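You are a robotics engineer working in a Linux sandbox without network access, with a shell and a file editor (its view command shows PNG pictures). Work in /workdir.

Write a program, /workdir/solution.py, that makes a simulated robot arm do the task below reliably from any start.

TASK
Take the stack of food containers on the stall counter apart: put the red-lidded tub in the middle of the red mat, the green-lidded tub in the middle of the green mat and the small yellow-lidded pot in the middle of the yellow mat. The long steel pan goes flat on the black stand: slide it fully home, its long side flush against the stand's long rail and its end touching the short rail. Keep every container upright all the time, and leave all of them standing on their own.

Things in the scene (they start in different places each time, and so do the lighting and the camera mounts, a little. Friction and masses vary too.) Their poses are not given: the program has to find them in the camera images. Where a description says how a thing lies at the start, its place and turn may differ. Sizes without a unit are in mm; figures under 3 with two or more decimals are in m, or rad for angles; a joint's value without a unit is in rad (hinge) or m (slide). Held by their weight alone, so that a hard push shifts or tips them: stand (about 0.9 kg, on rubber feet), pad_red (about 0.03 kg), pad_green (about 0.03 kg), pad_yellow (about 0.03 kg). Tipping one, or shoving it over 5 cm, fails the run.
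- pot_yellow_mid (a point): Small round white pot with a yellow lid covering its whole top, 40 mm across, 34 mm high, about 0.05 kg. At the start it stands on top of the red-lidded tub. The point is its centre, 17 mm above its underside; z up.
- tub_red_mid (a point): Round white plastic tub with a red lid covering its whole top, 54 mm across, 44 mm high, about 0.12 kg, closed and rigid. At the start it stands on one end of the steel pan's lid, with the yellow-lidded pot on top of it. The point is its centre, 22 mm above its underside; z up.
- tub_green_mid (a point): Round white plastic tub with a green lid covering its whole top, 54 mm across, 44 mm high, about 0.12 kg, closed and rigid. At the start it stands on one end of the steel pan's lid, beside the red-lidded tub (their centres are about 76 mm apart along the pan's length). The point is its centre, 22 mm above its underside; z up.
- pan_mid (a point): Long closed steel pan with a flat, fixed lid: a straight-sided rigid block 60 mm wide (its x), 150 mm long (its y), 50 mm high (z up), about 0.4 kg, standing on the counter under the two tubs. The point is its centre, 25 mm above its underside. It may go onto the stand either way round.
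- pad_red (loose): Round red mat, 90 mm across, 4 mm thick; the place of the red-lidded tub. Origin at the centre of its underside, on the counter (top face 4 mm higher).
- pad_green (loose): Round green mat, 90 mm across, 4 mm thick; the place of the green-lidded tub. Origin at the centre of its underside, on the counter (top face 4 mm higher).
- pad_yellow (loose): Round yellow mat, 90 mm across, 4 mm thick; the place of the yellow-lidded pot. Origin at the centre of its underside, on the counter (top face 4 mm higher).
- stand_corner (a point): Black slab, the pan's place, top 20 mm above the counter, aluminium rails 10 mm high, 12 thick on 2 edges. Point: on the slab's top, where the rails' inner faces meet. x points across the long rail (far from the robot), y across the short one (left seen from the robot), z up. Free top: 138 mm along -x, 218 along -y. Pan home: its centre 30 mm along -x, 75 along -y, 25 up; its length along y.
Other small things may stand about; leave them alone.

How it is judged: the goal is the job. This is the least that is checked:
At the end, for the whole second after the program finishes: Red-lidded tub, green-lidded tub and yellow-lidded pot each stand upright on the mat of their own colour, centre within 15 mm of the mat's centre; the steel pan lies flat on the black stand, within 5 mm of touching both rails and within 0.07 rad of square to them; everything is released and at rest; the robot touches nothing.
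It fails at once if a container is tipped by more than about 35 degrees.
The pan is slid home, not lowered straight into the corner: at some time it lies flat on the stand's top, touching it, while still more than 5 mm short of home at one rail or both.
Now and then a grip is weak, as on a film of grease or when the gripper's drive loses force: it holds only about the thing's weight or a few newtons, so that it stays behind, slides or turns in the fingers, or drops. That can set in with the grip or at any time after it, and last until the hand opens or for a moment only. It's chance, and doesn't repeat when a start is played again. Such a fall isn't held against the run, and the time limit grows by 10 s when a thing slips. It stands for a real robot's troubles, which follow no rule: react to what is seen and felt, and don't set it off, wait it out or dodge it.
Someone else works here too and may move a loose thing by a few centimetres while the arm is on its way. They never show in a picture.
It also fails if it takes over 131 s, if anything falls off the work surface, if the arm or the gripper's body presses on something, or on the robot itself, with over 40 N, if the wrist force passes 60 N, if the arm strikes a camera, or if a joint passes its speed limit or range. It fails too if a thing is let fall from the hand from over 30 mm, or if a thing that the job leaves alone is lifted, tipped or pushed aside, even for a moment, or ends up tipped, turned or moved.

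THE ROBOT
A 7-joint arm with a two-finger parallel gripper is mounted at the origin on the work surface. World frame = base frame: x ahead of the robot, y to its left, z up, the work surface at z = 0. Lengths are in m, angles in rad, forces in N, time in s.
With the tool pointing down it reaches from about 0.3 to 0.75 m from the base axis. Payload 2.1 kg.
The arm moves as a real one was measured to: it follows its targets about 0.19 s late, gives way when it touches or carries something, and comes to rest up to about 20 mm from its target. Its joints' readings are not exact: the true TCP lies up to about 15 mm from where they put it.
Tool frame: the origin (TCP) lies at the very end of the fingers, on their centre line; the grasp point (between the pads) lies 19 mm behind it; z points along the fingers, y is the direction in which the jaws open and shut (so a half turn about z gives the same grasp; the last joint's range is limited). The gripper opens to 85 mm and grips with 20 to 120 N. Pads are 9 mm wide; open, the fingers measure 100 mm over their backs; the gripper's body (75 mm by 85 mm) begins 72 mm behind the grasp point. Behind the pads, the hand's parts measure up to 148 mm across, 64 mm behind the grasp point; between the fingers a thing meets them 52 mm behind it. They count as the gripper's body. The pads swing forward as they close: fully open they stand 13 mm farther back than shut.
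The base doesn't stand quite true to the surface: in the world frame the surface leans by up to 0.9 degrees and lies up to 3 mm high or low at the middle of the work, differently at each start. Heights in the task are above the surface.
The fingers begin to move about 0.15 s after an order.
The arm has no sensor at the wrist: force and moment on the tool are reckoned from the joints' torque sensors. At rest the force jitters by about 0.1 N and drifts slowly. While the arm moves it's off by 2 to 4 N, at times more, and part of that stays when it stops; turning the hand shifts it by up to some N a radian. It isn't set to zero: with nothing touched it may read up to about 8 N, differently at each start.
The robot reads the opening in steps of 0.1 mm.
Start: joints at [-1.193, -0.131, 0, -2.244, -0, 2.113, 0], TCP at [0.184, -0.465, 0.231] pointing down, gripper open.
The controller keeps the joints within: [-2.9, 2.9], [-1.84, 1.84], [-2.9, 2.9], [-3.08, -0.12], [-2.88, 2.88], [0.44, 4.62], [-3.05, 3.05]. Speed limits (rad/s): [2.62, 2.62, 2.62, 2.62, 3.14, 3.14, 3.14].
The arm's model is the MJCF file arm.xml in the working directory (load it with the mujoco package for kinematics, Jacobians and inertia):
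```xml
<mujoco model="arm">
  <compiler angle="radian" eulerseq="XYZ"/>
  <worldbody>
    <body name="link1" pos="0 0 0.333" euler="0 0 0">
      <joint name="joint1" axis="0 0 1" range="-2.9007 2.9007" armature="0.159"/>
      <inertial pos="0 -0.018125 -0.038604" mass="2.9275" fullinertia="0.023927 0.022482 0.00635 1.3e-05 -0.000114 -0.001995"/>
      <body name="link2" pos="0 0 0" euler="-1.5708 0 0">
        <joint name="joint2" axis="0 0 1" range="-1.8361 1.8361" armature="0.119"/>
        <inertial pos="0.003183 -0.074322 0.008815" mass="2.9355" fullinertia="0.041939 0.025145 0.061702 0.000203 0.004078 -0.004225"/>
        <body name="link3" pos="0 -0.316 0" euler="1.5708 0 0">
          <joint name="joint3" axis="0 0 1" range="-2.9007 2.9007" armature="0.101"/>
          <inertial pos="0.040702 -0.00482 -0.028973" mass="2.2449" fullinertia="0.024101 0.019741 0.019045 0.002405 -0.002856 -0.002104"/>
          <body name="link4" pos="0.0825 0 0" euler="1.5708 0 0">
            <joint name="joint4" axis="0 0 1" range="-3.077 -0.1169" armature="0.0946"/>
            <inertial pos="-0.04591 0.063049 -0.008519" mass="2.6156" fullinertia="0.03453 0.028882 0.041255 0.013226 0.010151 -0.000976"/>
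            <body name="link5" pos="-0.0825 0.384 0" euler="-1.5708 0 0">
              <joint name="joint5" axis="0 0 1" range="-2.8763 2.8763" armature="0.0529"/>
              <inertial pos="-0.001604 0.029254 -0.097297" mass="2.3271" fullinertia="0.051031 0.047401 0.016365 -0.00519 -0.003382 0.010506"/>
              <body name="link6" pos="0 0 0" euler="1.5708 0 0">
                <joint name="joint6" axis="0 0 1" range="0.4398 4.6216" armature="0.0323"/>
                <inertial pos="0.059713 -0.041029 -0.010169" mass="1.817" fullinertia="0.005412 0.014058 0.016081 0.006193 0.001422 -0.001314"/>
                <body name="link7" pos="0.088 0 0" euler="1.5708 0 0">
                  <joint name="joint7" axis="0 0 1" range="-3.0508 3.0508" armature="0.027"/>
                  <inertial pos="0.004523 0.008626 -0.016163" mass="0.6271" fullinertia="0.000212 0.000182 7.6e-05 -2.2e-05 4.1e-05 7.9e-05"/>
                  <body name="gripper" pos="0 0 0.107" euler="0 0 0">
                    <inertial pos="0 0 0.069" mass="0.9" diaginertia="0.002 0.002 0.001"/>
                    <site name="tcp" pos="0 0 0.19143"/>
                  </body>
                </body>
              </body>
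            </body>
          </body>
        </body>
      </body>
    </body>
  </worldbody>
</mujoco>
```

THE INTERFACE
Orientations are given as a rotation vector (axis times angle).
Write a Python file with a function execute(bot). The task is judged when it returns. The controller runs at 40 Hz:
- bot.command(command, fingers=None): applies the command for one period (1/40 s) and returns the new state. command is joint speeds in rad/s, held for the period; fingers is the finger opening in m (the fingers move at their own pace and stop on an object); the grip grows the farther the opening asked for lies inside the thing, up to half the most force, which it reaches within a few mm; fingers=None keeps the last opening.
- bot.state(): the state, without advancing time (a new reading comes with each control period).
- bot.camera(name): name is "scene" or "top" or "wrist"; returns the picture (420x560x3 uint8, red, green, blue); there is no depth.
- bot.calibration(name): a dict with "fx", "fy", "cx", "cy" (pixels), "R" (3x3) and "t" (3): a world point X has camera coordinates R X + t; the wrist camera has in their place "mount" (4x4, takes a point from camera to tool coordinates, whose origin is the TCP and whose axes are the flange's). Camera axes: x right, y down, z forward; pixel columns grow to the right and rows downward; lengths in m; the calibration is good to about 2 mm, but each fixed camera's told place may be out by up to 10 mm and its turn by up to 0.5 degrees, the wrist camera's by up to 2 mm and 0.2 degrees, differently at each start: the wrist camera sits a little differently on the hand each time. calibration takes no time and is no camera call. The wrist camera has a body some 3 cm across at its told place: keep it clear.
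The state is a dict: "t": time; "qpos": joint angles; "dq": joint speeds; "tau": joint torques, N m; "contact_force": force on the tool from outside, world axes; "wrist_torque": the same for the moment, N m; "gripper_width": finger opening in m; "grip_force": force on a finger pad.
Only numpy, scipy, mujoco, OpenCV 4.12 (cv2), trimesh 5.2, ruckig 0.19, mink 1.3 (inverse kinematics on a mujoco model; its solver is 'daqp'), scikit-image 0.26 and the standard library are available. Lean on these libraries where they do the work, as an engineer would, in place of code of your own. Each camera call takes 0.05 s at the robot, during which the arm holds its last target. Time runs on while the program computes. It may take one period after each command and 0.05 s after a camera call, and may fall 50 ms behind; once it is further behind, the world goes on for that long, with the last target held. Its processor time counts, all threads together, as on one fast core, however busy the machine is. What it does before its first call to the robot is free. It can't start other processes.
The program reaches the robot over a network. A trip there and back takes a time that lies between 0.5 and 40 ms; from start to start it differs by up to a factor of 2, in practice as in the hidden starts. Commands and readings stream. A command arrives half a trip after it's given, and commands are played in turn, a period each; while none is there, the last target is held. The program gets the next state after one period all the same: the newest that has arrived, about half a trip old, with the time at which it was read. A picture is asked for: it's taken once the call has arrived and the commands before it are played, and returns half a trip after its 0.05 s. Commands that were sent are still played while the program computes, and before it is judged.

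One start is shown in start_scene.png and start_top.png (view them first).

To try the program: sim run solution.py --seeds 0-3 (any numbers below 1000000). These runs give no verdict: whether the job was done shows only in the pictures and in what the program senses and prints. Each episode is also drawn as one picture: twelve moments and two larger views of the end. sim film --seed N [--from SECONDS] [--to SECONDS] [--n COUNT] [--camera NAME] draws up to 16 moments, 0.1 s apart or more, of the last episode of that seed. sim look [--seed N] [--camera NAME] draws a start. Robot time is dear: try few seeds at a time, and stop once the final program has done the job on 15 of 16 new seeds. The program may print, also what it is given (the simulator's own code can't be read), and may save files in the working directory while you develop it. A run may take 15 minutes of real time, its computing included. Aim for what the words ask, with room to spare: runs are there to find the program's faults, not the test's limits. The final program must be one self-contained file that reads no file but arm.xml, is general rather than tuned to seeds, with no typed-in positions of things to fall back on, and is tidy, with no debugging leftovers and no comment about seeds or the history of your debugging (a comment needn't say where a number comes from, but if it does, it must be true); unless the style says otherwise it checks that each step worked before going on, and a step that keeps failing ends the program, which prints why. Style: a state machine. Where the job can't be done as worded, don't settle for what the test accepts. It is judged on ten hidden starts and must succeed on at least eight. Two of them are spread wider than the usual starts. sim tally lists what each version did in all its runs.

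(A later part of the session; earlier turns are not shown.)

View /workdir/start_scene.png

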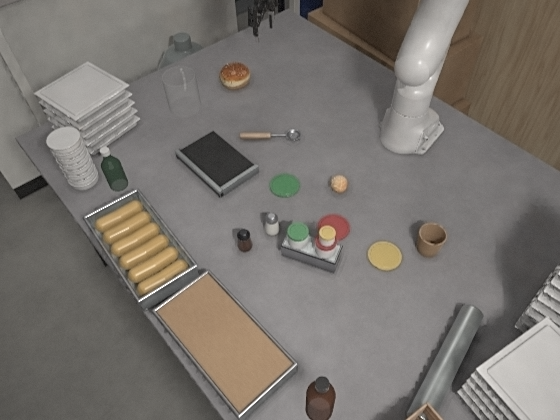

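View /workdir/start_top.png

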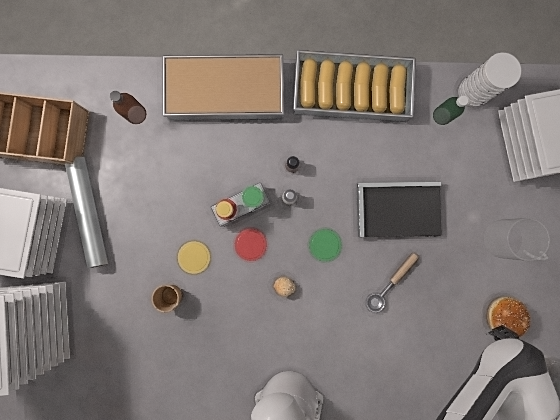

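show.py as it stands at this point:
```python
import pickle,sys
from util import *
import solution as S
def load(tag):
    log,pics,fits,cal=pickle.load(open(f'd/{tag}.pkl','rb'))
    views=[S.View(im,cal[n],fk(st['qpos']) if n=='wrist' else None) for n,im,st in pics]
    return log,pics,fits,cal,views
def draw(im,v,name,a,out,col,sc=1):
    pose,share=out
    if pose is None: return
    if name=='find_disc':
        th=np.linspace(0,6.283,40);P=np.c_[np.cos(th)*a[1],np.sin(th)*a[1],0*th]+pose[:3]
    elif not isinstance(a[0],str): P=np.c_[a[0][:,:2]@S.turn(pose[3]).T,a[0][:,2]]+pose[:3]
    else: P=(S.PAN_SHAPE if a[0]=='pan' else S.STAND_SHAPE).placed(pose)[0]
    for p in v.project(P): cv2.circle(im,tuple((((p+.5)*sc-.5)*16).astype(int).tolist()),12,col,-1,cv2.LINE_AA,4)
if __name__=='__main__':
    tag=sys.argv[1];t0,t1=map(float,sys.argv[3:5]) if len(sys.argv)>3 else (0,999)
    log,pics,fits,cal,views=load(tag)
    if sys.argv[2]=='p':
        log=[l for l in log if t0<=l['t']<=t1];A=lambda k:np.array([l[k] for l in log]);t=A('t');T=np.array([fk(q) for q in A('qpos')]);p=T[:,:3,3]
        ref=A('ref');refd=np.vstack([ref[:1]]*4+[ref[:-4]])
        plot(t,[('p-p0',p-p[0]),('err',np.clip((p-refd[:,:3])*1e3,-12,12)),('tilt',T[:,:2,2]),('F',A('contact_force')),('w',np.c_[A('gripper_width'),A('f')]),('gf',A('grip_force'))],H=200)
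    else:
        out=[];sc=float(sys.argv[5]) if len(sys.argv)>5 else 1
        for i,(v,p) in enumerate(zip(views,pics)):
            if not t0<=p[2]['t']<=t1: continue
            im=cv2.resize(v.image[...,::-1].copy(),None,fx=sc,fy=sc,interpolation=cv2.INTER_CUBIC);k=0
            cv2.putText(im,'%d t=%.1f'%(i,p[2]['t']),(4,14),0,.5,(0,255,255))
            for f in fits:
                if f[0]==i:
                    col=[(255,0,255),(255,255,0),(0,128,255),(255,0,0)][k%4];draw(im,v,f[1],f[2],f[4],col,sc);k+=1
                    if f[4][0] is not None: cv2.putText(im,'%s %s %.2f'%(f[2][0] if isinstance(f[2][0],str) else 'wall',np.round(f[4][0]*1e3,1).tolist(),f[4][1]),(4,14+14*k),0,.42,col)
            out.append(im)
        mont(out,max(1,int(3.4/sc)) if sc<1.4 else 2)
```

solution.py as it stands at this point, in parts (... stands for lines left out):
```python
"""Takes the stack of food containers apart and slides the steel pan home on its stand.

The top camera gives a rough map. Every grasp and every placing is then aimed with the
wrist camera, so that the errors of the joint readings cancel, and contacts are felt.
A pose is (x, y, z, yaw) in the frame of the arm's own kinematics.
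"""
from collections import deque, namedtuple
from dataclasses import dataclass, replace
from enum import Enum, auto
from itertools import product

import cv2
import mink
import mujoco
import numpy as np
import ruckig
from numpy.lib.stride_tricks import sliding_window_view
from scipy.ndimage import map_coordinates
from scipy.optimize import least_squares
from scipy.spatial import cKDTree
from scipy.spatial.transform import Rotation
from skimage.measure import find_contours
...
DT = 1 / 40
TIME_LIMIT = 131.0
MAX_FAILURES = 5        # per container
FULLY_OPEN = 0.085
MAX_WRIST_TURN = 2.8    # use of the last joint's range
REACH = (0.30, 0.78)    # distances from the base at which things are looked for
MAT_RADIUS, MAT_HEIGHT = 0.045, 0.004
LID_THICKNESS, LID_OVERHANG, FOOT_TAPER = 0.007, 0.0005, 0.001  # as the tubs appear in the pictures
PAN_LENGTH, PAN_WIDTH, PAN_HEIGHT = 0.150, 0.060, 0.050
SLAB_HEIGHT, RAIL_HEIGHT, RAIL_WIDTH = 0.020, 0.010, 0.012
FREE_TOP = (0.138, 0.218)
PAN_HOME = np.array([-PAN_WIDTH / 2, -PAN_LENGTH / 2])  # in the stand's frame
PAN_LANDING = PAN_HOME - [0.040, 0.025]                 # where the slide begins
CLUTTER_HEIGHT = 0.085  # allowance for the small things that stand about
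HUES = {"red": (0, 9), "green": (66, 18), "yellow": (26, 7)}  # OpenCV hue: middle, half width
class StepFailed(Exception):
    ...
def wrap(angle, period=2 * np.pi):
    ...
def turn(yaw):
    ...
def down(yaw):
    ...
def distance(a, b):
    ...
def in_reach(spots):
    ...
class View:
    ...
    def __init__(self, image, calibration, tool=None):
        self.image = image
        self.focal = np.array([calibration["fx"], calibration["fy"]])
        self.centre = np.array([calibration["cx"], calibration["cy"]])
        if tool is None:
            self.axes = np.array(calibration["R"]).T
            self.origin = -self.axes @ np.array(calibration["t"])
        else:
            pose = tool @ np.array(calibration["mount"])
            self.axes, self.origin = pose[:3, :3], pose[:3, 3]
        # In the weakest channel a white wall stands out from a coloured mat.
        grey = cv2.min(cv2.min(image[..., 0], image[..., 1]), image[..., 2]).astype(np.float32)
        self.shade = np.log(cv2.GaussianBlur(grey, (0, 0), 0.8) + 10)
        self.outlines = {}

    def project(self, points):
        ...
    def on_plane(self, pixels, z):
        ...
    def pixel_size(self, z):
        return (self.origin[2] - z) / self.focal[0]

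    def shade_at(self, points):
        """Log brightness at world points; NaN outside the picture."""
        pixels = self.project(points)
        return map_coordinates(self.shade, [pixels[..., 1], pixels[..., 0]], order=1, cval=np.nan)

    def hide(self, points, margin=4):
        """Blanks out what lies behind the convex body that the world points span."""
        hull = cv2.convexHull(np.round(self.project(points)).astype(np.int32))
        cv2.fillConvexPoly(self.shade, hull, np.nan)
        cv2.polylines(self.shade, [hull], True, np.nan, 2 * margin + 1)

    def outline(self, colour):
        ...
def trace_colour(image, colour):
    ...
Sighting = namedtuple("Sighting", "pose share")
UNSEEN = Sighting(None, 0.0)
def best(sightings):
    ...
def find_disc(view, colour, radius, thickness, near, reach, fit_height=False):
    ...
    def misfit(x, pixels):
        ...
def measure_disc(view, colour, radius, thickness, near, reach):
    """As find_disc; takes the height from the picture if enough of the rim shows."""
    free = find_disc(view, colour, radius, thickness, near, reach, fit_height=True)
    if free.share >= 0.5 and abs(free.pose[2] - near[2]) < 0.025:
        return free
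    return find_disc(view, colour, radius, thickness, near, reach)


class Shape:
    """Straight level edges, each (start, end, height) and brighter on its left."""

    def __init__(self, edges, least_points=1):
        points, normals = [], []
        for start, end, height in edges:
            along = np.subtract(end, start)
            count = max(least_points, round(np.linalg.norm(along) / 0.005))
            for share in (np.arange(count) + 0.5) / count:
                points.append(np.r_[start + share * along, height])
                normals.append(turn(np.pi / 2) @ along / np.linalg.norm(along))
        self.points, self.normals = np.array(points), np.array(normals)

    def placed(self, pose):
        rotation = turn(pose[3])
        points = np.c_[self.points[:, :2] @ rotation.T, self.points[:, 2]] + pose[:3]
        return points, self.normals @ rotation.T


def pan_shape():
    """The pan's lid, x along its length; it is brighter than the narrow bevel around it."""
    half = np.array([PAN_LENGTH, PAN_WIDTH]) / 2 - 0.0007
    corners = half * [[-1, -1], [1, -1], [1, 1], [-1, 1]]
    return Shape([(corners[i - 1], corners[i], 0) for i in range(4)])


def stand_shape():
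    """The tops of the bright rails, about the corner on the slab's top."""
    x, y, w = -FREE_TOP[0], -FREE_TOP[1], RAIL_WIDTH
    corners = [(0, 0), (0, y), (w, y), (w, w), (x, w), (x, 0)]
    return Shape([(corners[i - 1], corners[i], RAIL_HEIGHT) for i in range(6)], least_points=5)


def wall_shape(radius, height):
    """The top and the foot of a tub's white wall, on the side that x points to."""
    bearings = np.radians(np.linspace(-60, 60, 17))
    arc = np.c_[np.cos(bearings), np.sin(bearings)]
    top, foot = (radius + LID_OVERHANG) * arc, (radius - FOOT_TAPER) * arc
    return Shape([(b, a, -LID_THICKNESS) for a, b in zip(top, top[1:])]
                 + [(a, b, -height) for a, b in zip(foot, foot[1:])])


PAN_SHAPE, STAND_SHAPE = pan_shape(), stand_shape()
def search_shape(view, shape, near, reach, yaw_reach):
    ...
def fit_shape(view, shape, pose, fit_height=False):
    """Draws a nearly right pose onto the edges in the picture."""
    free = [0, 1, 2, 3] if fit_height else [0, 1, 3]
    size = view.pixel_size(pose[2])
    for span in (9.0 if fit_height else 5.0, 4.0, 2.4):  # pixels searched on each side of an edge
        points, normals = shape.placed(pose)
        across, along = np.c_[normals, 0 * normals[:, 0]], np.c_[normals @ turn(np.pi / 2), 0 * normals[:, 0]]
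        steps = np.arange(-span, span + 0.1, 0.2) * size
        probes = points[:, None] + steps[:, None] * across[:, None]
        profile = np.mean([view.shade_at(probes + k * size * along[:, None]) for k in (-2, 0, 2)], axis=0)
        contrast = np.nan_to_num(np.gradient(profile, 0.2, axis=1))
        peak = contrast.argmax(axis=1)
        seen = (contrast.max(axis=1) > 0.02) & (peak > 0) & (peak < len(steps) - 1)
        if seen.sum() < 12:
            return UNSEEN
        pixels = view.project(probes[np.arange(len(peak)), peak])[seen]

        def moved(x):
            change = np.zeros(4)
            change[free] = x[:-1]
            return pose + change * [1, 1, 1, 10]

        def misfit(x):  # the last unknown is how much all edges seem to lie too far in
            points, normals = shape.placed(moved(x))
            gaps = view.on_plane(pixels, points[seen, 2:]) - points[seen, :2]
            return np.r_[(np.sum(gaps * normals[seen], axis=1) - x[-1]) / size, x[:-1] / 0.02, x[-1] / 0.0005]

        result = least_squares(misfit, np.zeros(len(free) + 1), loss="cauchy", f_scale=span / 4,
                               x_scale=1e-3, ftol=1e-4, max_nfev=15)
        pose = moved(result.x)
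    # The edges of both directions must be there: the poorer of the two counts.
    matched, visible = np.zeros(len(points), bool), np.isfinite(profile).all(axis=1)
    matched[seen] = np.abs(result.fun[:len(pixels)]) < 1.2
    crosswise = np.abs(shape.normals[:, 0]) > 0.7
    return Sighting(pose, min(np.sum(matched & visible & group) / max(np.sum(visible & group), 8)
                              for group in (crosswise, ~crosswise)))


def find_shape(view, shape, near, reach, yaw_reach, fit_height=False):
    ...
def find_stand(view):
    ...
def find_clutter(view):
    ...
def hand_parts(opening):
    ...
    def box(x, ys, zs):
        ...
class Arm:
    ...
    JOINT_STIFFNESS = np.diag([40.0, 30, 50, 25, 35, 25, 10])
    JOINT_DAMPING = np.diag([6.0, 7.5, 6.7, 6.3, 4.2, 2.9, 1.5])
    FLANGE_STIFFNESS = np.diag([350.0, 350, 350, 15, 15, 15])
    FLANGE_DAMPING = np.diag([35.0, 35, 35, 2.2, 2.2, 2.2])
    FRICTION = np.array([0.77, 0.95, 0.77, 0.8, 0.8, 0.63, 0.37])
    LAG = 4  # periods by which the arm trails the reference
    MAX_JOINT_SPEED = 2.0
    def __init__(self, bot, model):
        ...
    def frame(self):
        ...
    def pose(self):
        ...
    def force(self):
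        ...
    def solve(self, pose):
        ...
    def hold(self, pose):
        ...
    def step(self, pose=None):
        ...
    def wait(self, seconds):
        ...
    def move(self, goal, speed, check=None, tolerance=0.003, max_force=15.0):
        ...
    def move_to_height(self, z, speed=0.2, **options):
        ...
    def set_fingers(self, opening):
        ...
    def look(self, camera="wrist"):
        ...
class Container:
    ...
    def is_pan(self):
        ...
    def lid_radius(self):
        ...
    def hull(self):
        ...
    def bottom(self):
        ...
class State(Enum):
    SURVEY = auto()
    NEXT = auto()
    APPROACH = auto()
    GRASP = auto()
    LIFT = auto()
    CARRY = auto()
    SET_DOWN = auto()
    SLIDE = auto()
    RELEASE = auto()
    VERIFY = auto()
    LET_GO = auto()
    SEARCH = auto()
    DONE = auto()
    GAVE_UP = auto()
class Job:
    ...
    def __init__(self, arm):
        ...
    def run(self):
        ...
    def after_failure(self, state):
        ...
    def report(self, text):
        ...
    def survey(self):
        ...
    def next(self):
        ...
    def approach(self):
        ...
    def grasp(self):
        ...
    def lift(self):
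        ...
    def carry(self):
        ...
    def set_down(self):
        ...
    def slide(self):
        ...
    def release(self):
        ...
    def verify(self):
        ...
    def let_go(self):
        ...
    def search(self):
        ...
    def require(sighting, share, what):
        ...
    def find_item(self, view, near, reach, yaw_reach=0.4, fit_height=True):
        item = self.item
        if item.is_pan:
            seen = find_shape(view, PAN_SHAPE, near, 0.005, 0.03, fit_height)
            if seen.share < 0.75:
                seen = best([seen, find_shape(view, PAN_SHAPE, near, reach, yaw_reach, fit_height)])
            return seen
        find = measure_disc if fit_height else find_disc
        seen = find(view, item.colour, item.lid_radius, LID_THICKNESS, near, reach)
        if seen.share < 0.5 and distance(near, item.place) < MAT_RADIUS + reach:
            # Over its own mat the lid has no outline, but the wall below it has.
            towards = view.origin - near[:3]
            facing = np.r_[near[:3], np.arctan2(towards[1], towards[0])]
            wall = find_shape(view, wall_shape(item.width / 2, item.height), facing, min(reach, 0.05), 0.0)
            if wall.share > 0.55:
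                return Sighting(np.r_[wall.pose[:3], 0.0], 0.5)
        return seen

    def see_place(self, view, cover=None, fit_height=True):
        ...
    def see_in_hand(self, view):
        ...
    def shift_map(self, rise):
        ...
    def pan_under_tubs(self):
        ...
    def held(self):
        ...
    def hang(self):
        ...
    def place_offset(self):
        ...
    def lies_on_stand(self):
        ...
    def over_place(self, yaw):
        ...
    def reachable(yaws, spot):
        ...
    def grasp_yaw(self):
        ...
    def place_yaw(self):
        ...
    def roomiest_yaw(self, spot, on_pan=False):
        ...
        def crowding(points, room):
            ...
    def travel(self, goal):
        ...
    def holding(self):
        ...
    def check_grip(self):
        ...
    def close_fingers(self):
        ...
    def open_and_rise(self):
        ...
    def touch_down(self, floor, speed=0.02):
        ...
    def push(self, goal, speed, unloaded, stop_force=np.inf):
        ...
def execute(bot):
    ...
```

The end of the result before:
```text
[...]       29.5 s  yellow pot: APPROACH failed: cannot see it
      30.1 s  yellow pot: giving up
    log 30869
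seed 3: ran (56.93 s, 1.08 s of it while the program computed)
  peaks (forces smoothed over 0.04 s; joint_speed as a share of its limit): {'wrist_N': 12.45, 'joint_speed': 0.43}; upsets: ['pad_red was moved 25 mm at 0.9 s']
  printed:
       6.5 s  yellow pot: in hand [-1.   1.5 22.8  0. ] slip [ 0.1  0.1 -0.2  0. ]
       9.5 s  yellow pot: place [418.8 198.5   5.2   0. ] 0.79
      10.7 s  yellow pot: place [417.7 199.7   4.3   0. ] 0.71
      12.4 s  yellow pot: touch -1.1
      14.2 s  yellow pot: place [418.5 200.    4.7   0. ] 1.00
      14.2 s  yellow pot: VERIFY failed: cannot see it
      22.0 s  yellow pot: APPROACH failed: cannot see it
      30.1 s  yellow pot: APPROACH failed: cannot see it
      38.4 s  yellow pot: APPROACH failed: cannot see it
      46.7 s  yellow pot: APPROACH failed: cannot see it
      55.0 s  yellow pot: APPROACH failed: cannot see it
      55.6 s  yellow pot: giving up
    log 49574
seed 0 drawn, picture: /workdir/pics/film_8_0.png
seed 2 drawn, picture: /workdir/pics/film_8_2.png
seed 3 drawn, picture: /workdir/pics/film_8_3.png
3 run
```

```bash
cd /workdir; python - <<'E'
s=open('show.py').read()
s=s.replace("    return log,pics,fits,cal,views","""    for v,(n,im,st) in zip(views,pics):
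        if n=='wrist':
            T=fk(st['qpos'])
            for part in S.hand_parts(st['gripper_width']): v.hide(part@T[:3,:3].T+T[:3,3])
    return log,pics,fits,cal,views""")
open('show.py','w').write(s)
E
cat > an9.py <<'E'
from show import *
np.set_printoptions(precision=4,suppress=True)
out=[]
for tag in sys.argv[1:]:
  log,pics,fits,cal,views=load(tag)
  for f in [f for f in fits if not isinstance(f[2][0],str)][:3]:
    v=views[f[0]];sh=S.wall_shape(.02,.034);r=S.find_shape(v,sh,*f[2][1:]);print(tag,f[0],f[2][1],f[4],r)
    x,y=(v.project(f[2][1][:3])-[65,65]).astype(int)
    im=cv2.resize(v.image[y:y+110,x:x+130,::-1],None,fx=4,fy=4,interpolation=cv2.INTER_CUBIC)
    if r.pose is not None:
      for p in v.project(sh.placed(r.pose)[0]): cv2.circle(im,tuple(((p-[x,y]+.5)*4).astype(int).tolist()),2,(255,0,255),-1)
    out.append(im)
mont(out,3)
E
python an9.py 48086 30869 49574
```

View /workdir/m.png

```text
48086 8 [0.5133 0.0683 0.0453 1.6928] (array([0.5134, 0.0665, 0.0453, 1.6927]), np.float64(0.5)) Sighting(pose=array([0.5134, 0.0665, 0.0453, 1.6927]), share=np.float64(0.5))
48086 9 [0.5133 0.0683 0.0413 1.6618] (array([0.5134, 0.0617, 0.0413, 1.6618]), np.float64(0.75)) Sighting(pose=array([0.5134, 0.0617, 0.0413, 1.6618]), share=np.float64(0.75))
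48086 9 [0.5133 0.0683 0.0613 1.6618] (array([0.5132, 0.0652, 0.0613, 1.6618]), np.float64(0.5)) Sighting(pose=array([0.5132, 0.0652, 0.0613, 1.6618]), share=np.float64(0.5))
30869 9 [ 0.4568 -0.1832  0.0388  1.8432] (array([ 0.4574, -0.1847,  0.0388,  1.8432]), np.float64(0.375)) Sighting(pose=array([ 0.4574, -0.1847,  0.0388,  1.8432]), share=np.float64(0.375))
30869 10 [ 0.4568 -0.1832  0.0348  1.8271] (array([ 0.4565, -0.189 ,  0.0348,  1.8271]), np.float64(0.625)) Sighting(pose=array([ 0.4565, -0.189 ,  0.0348,  1.8271]), share=np.float64(0.625))
30869 10 [ 0.4568 -0.1832  0.0548  1.8271] (array([ 0.4556, -0.1848,  0.0548,  1.8271]), np.float64(0.5)) Sighting(pose=array([ 0.4556, -0.1848,  0.0548,  1.8271]), share=np.float64(0.5))
49574 8 [0.4188 0.1993 0.0387 2.2048] (array([0.4194, 0.1991, 0.0387, 2.2048]), np.float64(0.25)) Sighting(pose=array([0.4194, 0.1991, 0.0387, 2.2048]), share=np.float64(0.25))
49574 9 [0.4188 0.1993 0.0347 2.162 ] (array([0.4043, 0.2217, 0.0347, 2.1621]), np.float64(0.375)) Sighting(pose=array([0.4043, 0.2217, 0.0347, 2.1621]), share=np.float64(0.375))
49574 9 [0.4188 0.1993 0.0547 2.162 ] (array([0.4011, 0.219 , 0.0547, 2.162 ]), np.float64(0.25)) Sighting(pose=array([0.4011, 0.219 , 0.0547, 2.162 ]), share=np.float64(0.25))
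```

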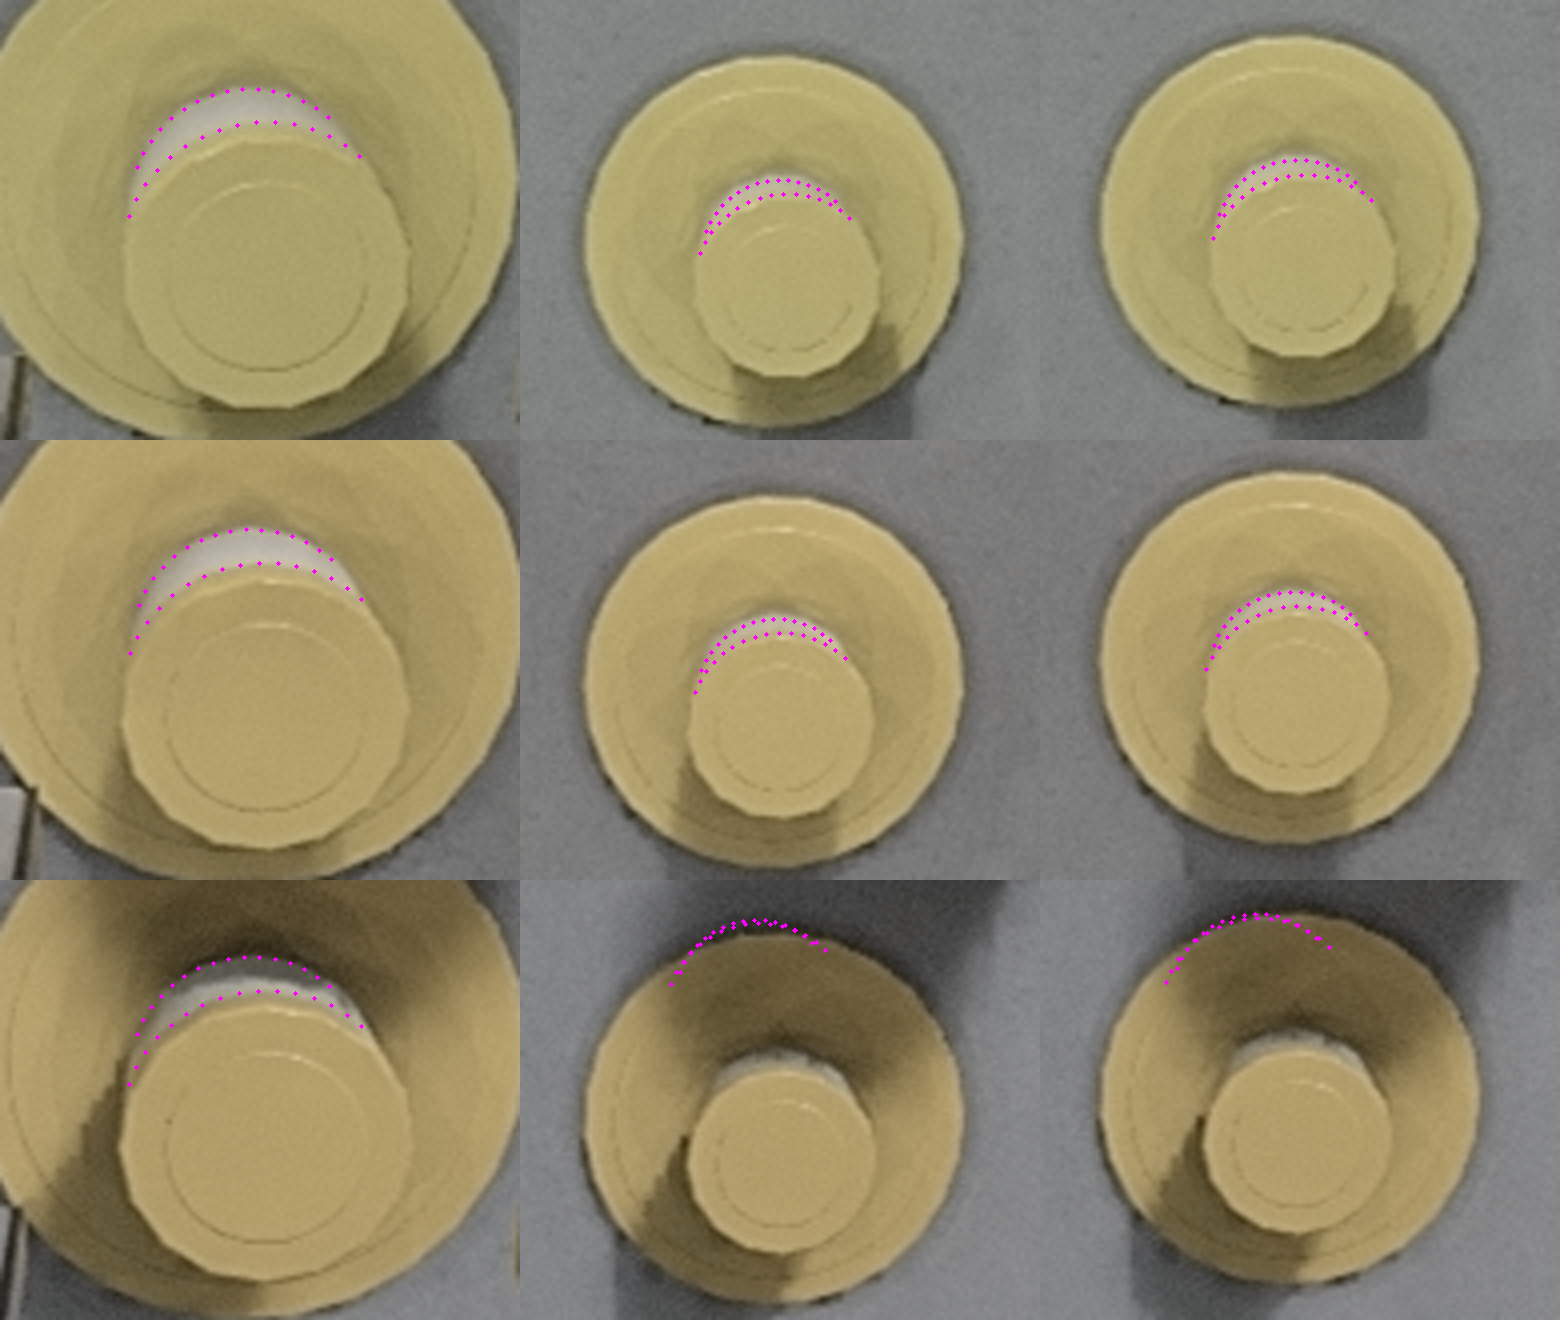

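```bash
cd /workdir; python - <<'E'
s=open('solution.py').read()
def rep(a,b):
    global s
    assert s.count(a)==1,a
    s=s.replace(a,b)
def block(a,b,new):
    global s
    i=s.index(a);j=s.index(b,i);s=s[:i]+new+s[j:]
rep("""        # In the weakest channel a white wall stands out from a coloured mat.
        grey = cv2.min(cv2.min(image[..., 0], image[..., 1]), image[..., 2]).astype(np.float32)
""","""        grey = cv2.cvtColor(image, cv2.COLOR_RGB2GRAY).astype(np.float32)
""")
rep("from dataclasses","from copy import copy\nfrom dataclasses")
rep("    def hide(self",'''    def paleness(self):
        """The same view with grey and white bright and colours dark, shadow or not."""
        saturation = cv2.cvtColor(cv2.GaussianBlur(self.image, (0, 0), 0.8), cv2.COLOR_RGB2HSV)[..., 1]
        pale = copy(self)
        pale.shade = np.where(np.isnan(self.shade), np.nan, saturation / -128).astype(np.float32)
        return pale

    def hide(self''')
block("class Shape:","def pan_shape",'''class Shape:
    """Straight level edges, each (start, end, height) and brighter on its left.
    They come in groups, and the shape counts as seen only as far as every group is."""

    def __init__(self, groups, least_points=1):
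        points, normals, numbers = [], [], []
        for number, edges in enumerate(groups):
            for start, end, height in edges:
                along = np.subtract(end, start)
                count = max(least_points, round(np.linalg.norm(along) / 0.005))
                points += [np.r_[start + (k + 0.5) / count * along, height] for k in range(count)]
                normals += [turn(np.pi / 2) @ along / np.linalg.norm(along)] * count
                numbers += [number] * count
        self.points, self.normals = np.array(points), np.array(normals)
        self.groups = [np.equal(numbers, number) for number in range(len(groups))]

    def placed(self, pose):
        rotation = turn(pose[3])
        points = np.c_[self.points[:, :2] @ rotation.T, self.points[:, 2]] + pose[:3]
        return points, self.normals @ rotation.T


''')
rep("    return Shape([(corners[i - 1], corners[i], 0) for i in range(4)])","    edges = [(corners[i - 1], corners[i], 0) for i in range(4)]\n    return Shape([edges[0::2], edges[1::2]])")
rep("    return Shape([(corners[i - 1], corners[i], RAIL_HEIGHT) for i in range(6)], least_points=5)","    edges = [(corners[i - 1], corners[i], RAIL_HEIGHT) for i in range(6)]\n    return Shape([edges[0::2], edges[1::2]], least_points=5)")
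rep("""Shape([(b, a, -LID_THICKNESS) for a, b in zip(top, top[1:])]
                 + [(a, b, -height) for a, b in zip(foot, foot[1:])])""","""Shape([[(b, a, -LID_THICKNESS) for a, b in zip(top, top[1:])],
                  [(a, b, -height) for a, b in zip(foot, foot[1:])]])""")
rep("    # The edges of both directions must be there: the poorer of the two counts.\n","")
rep("    crosswise = np.abs(shape.normals[:, 0]) > 0.7\n","")
rep("in (crosswise, ~crosswise)))","in shape.groups))")
rep("np.linspace(-60, 60, 17)","np.linspace(-55, 55, 17)")
block("        if seen.share < 0.5 and distance(near","        return seen\n\n    def see_place",'''        on_mat = item.place[2] + item.height
        if seen.share < 0.6 and distance(near, item.place) < MAT_RADIUS + reach and abs(near[2] - on_mat) < 0.012:
            # Over its own mat the lid has no outline, but the wall below it has.
            towards = view.origin - near[:3]
            facing = np.r_[near[:2], on_mat, np.arctan2(towards[1], towards[0])]
            wall = find_shape(view.paleness(), wall_shape(item.width / 2, item.height), facing, min(reach, 0.05), 0)
            if wall.share >= 0.55:
                return Sighting(np.r_[wall.pose[:3], 0.0], 0.6)
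''')
open('solution.py','w').write(s)
E
sed -i 's/S.find_shape(v,sh/S.find_shape(v.paleness(),sh/' an9.py; python an9.py 48086 30869 49574
```

```text
48086 8 [0.5133 0.0683 0.0453 1.6928] (array([0.5134, 0.0665, 0.0453, 1.6927]), np.float64(0.5)) Sighting(pose=array([0.5133, 0.0666, 0.0453, 1.6928]), share=np.float64(0.9375))
48086 9 [0.5133 0.0683 0.0413 1.6618] (array([0.5134, 0.0617, 0.0413, 1.6618]), np.float64(0.75)) Sighting(pose=array([0.5136, 0.0625, 0.0413, 1.6618]), share=np.float64(0.9375))
48086 9 [0.5133 0.0683 0.0613 1.6618] (array([0.5132, 0.0652, 0.0613, 1.6618]), np.float64(0.5)) Sighting(pose=array([0.5132, 0.0659, 0.0613, 1.6618]), share=np.float64(0.8125))
30869 9 [ 0.4568 -0.1832  0.0388  1.8432] (array([ 0.4574, -0.1847,  0.0388,  1.8432]), np.float64(0.375)) Sighting(pose=array([ 0.4574, -0.1846,  0.0388,  1.8432]), share=np.float64(0.875))
30869 10 [ 0.4568 -0.1832  0.0348  1.8271] (array([ 0.4565, -0.189 ,  0.0348,  1.8271]), np.float64(0.625)) Sighting(pose=array([ 0.4562, -0.188 ,  0.0348,  1.8271]), share=np.float64(0.75))
30869 10 [ 0.4568 -0.1832  0.0548  1.8271] (array([ 0.4556, -0.1848,  0.0548,  1.8271]), np.float64(0.5)) Sighting(pose=array([ 0.4554, -0.1847,  0.0548,  1.8271]), share=np.float64(0.6875))
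49574 8 [0.4188 0.1993 0.0387 2.2048] (array([0.4194, 0.1991, 0.0387, 2.2048]), np.float64(0.25)) Sighting(pose=array([0.4194, 0.1991, 0.0387, 2.2048]), share=np.float64(0.75))
49574 9 [0.4188 0.1993 0.0347 2.162 ] (array([0.4043, 0.2217, 0.0347, 2.1621]), np.float64(0.375)) Sighting(pose=array([0.4203, 0.1953, 0.0347, 2.162 ]), share=np.float64(0.625))
49574 9 [0.4188 0.1993 0.0547 2.162 ] (array([0.4011, 0.219 , 0.0547, 2.162 ]), np.float64(0.25)) Sighting(pose=array([0.418 , 0.198 , 0.0547, 2.162 ]), share=np.float64(0.5625))
```

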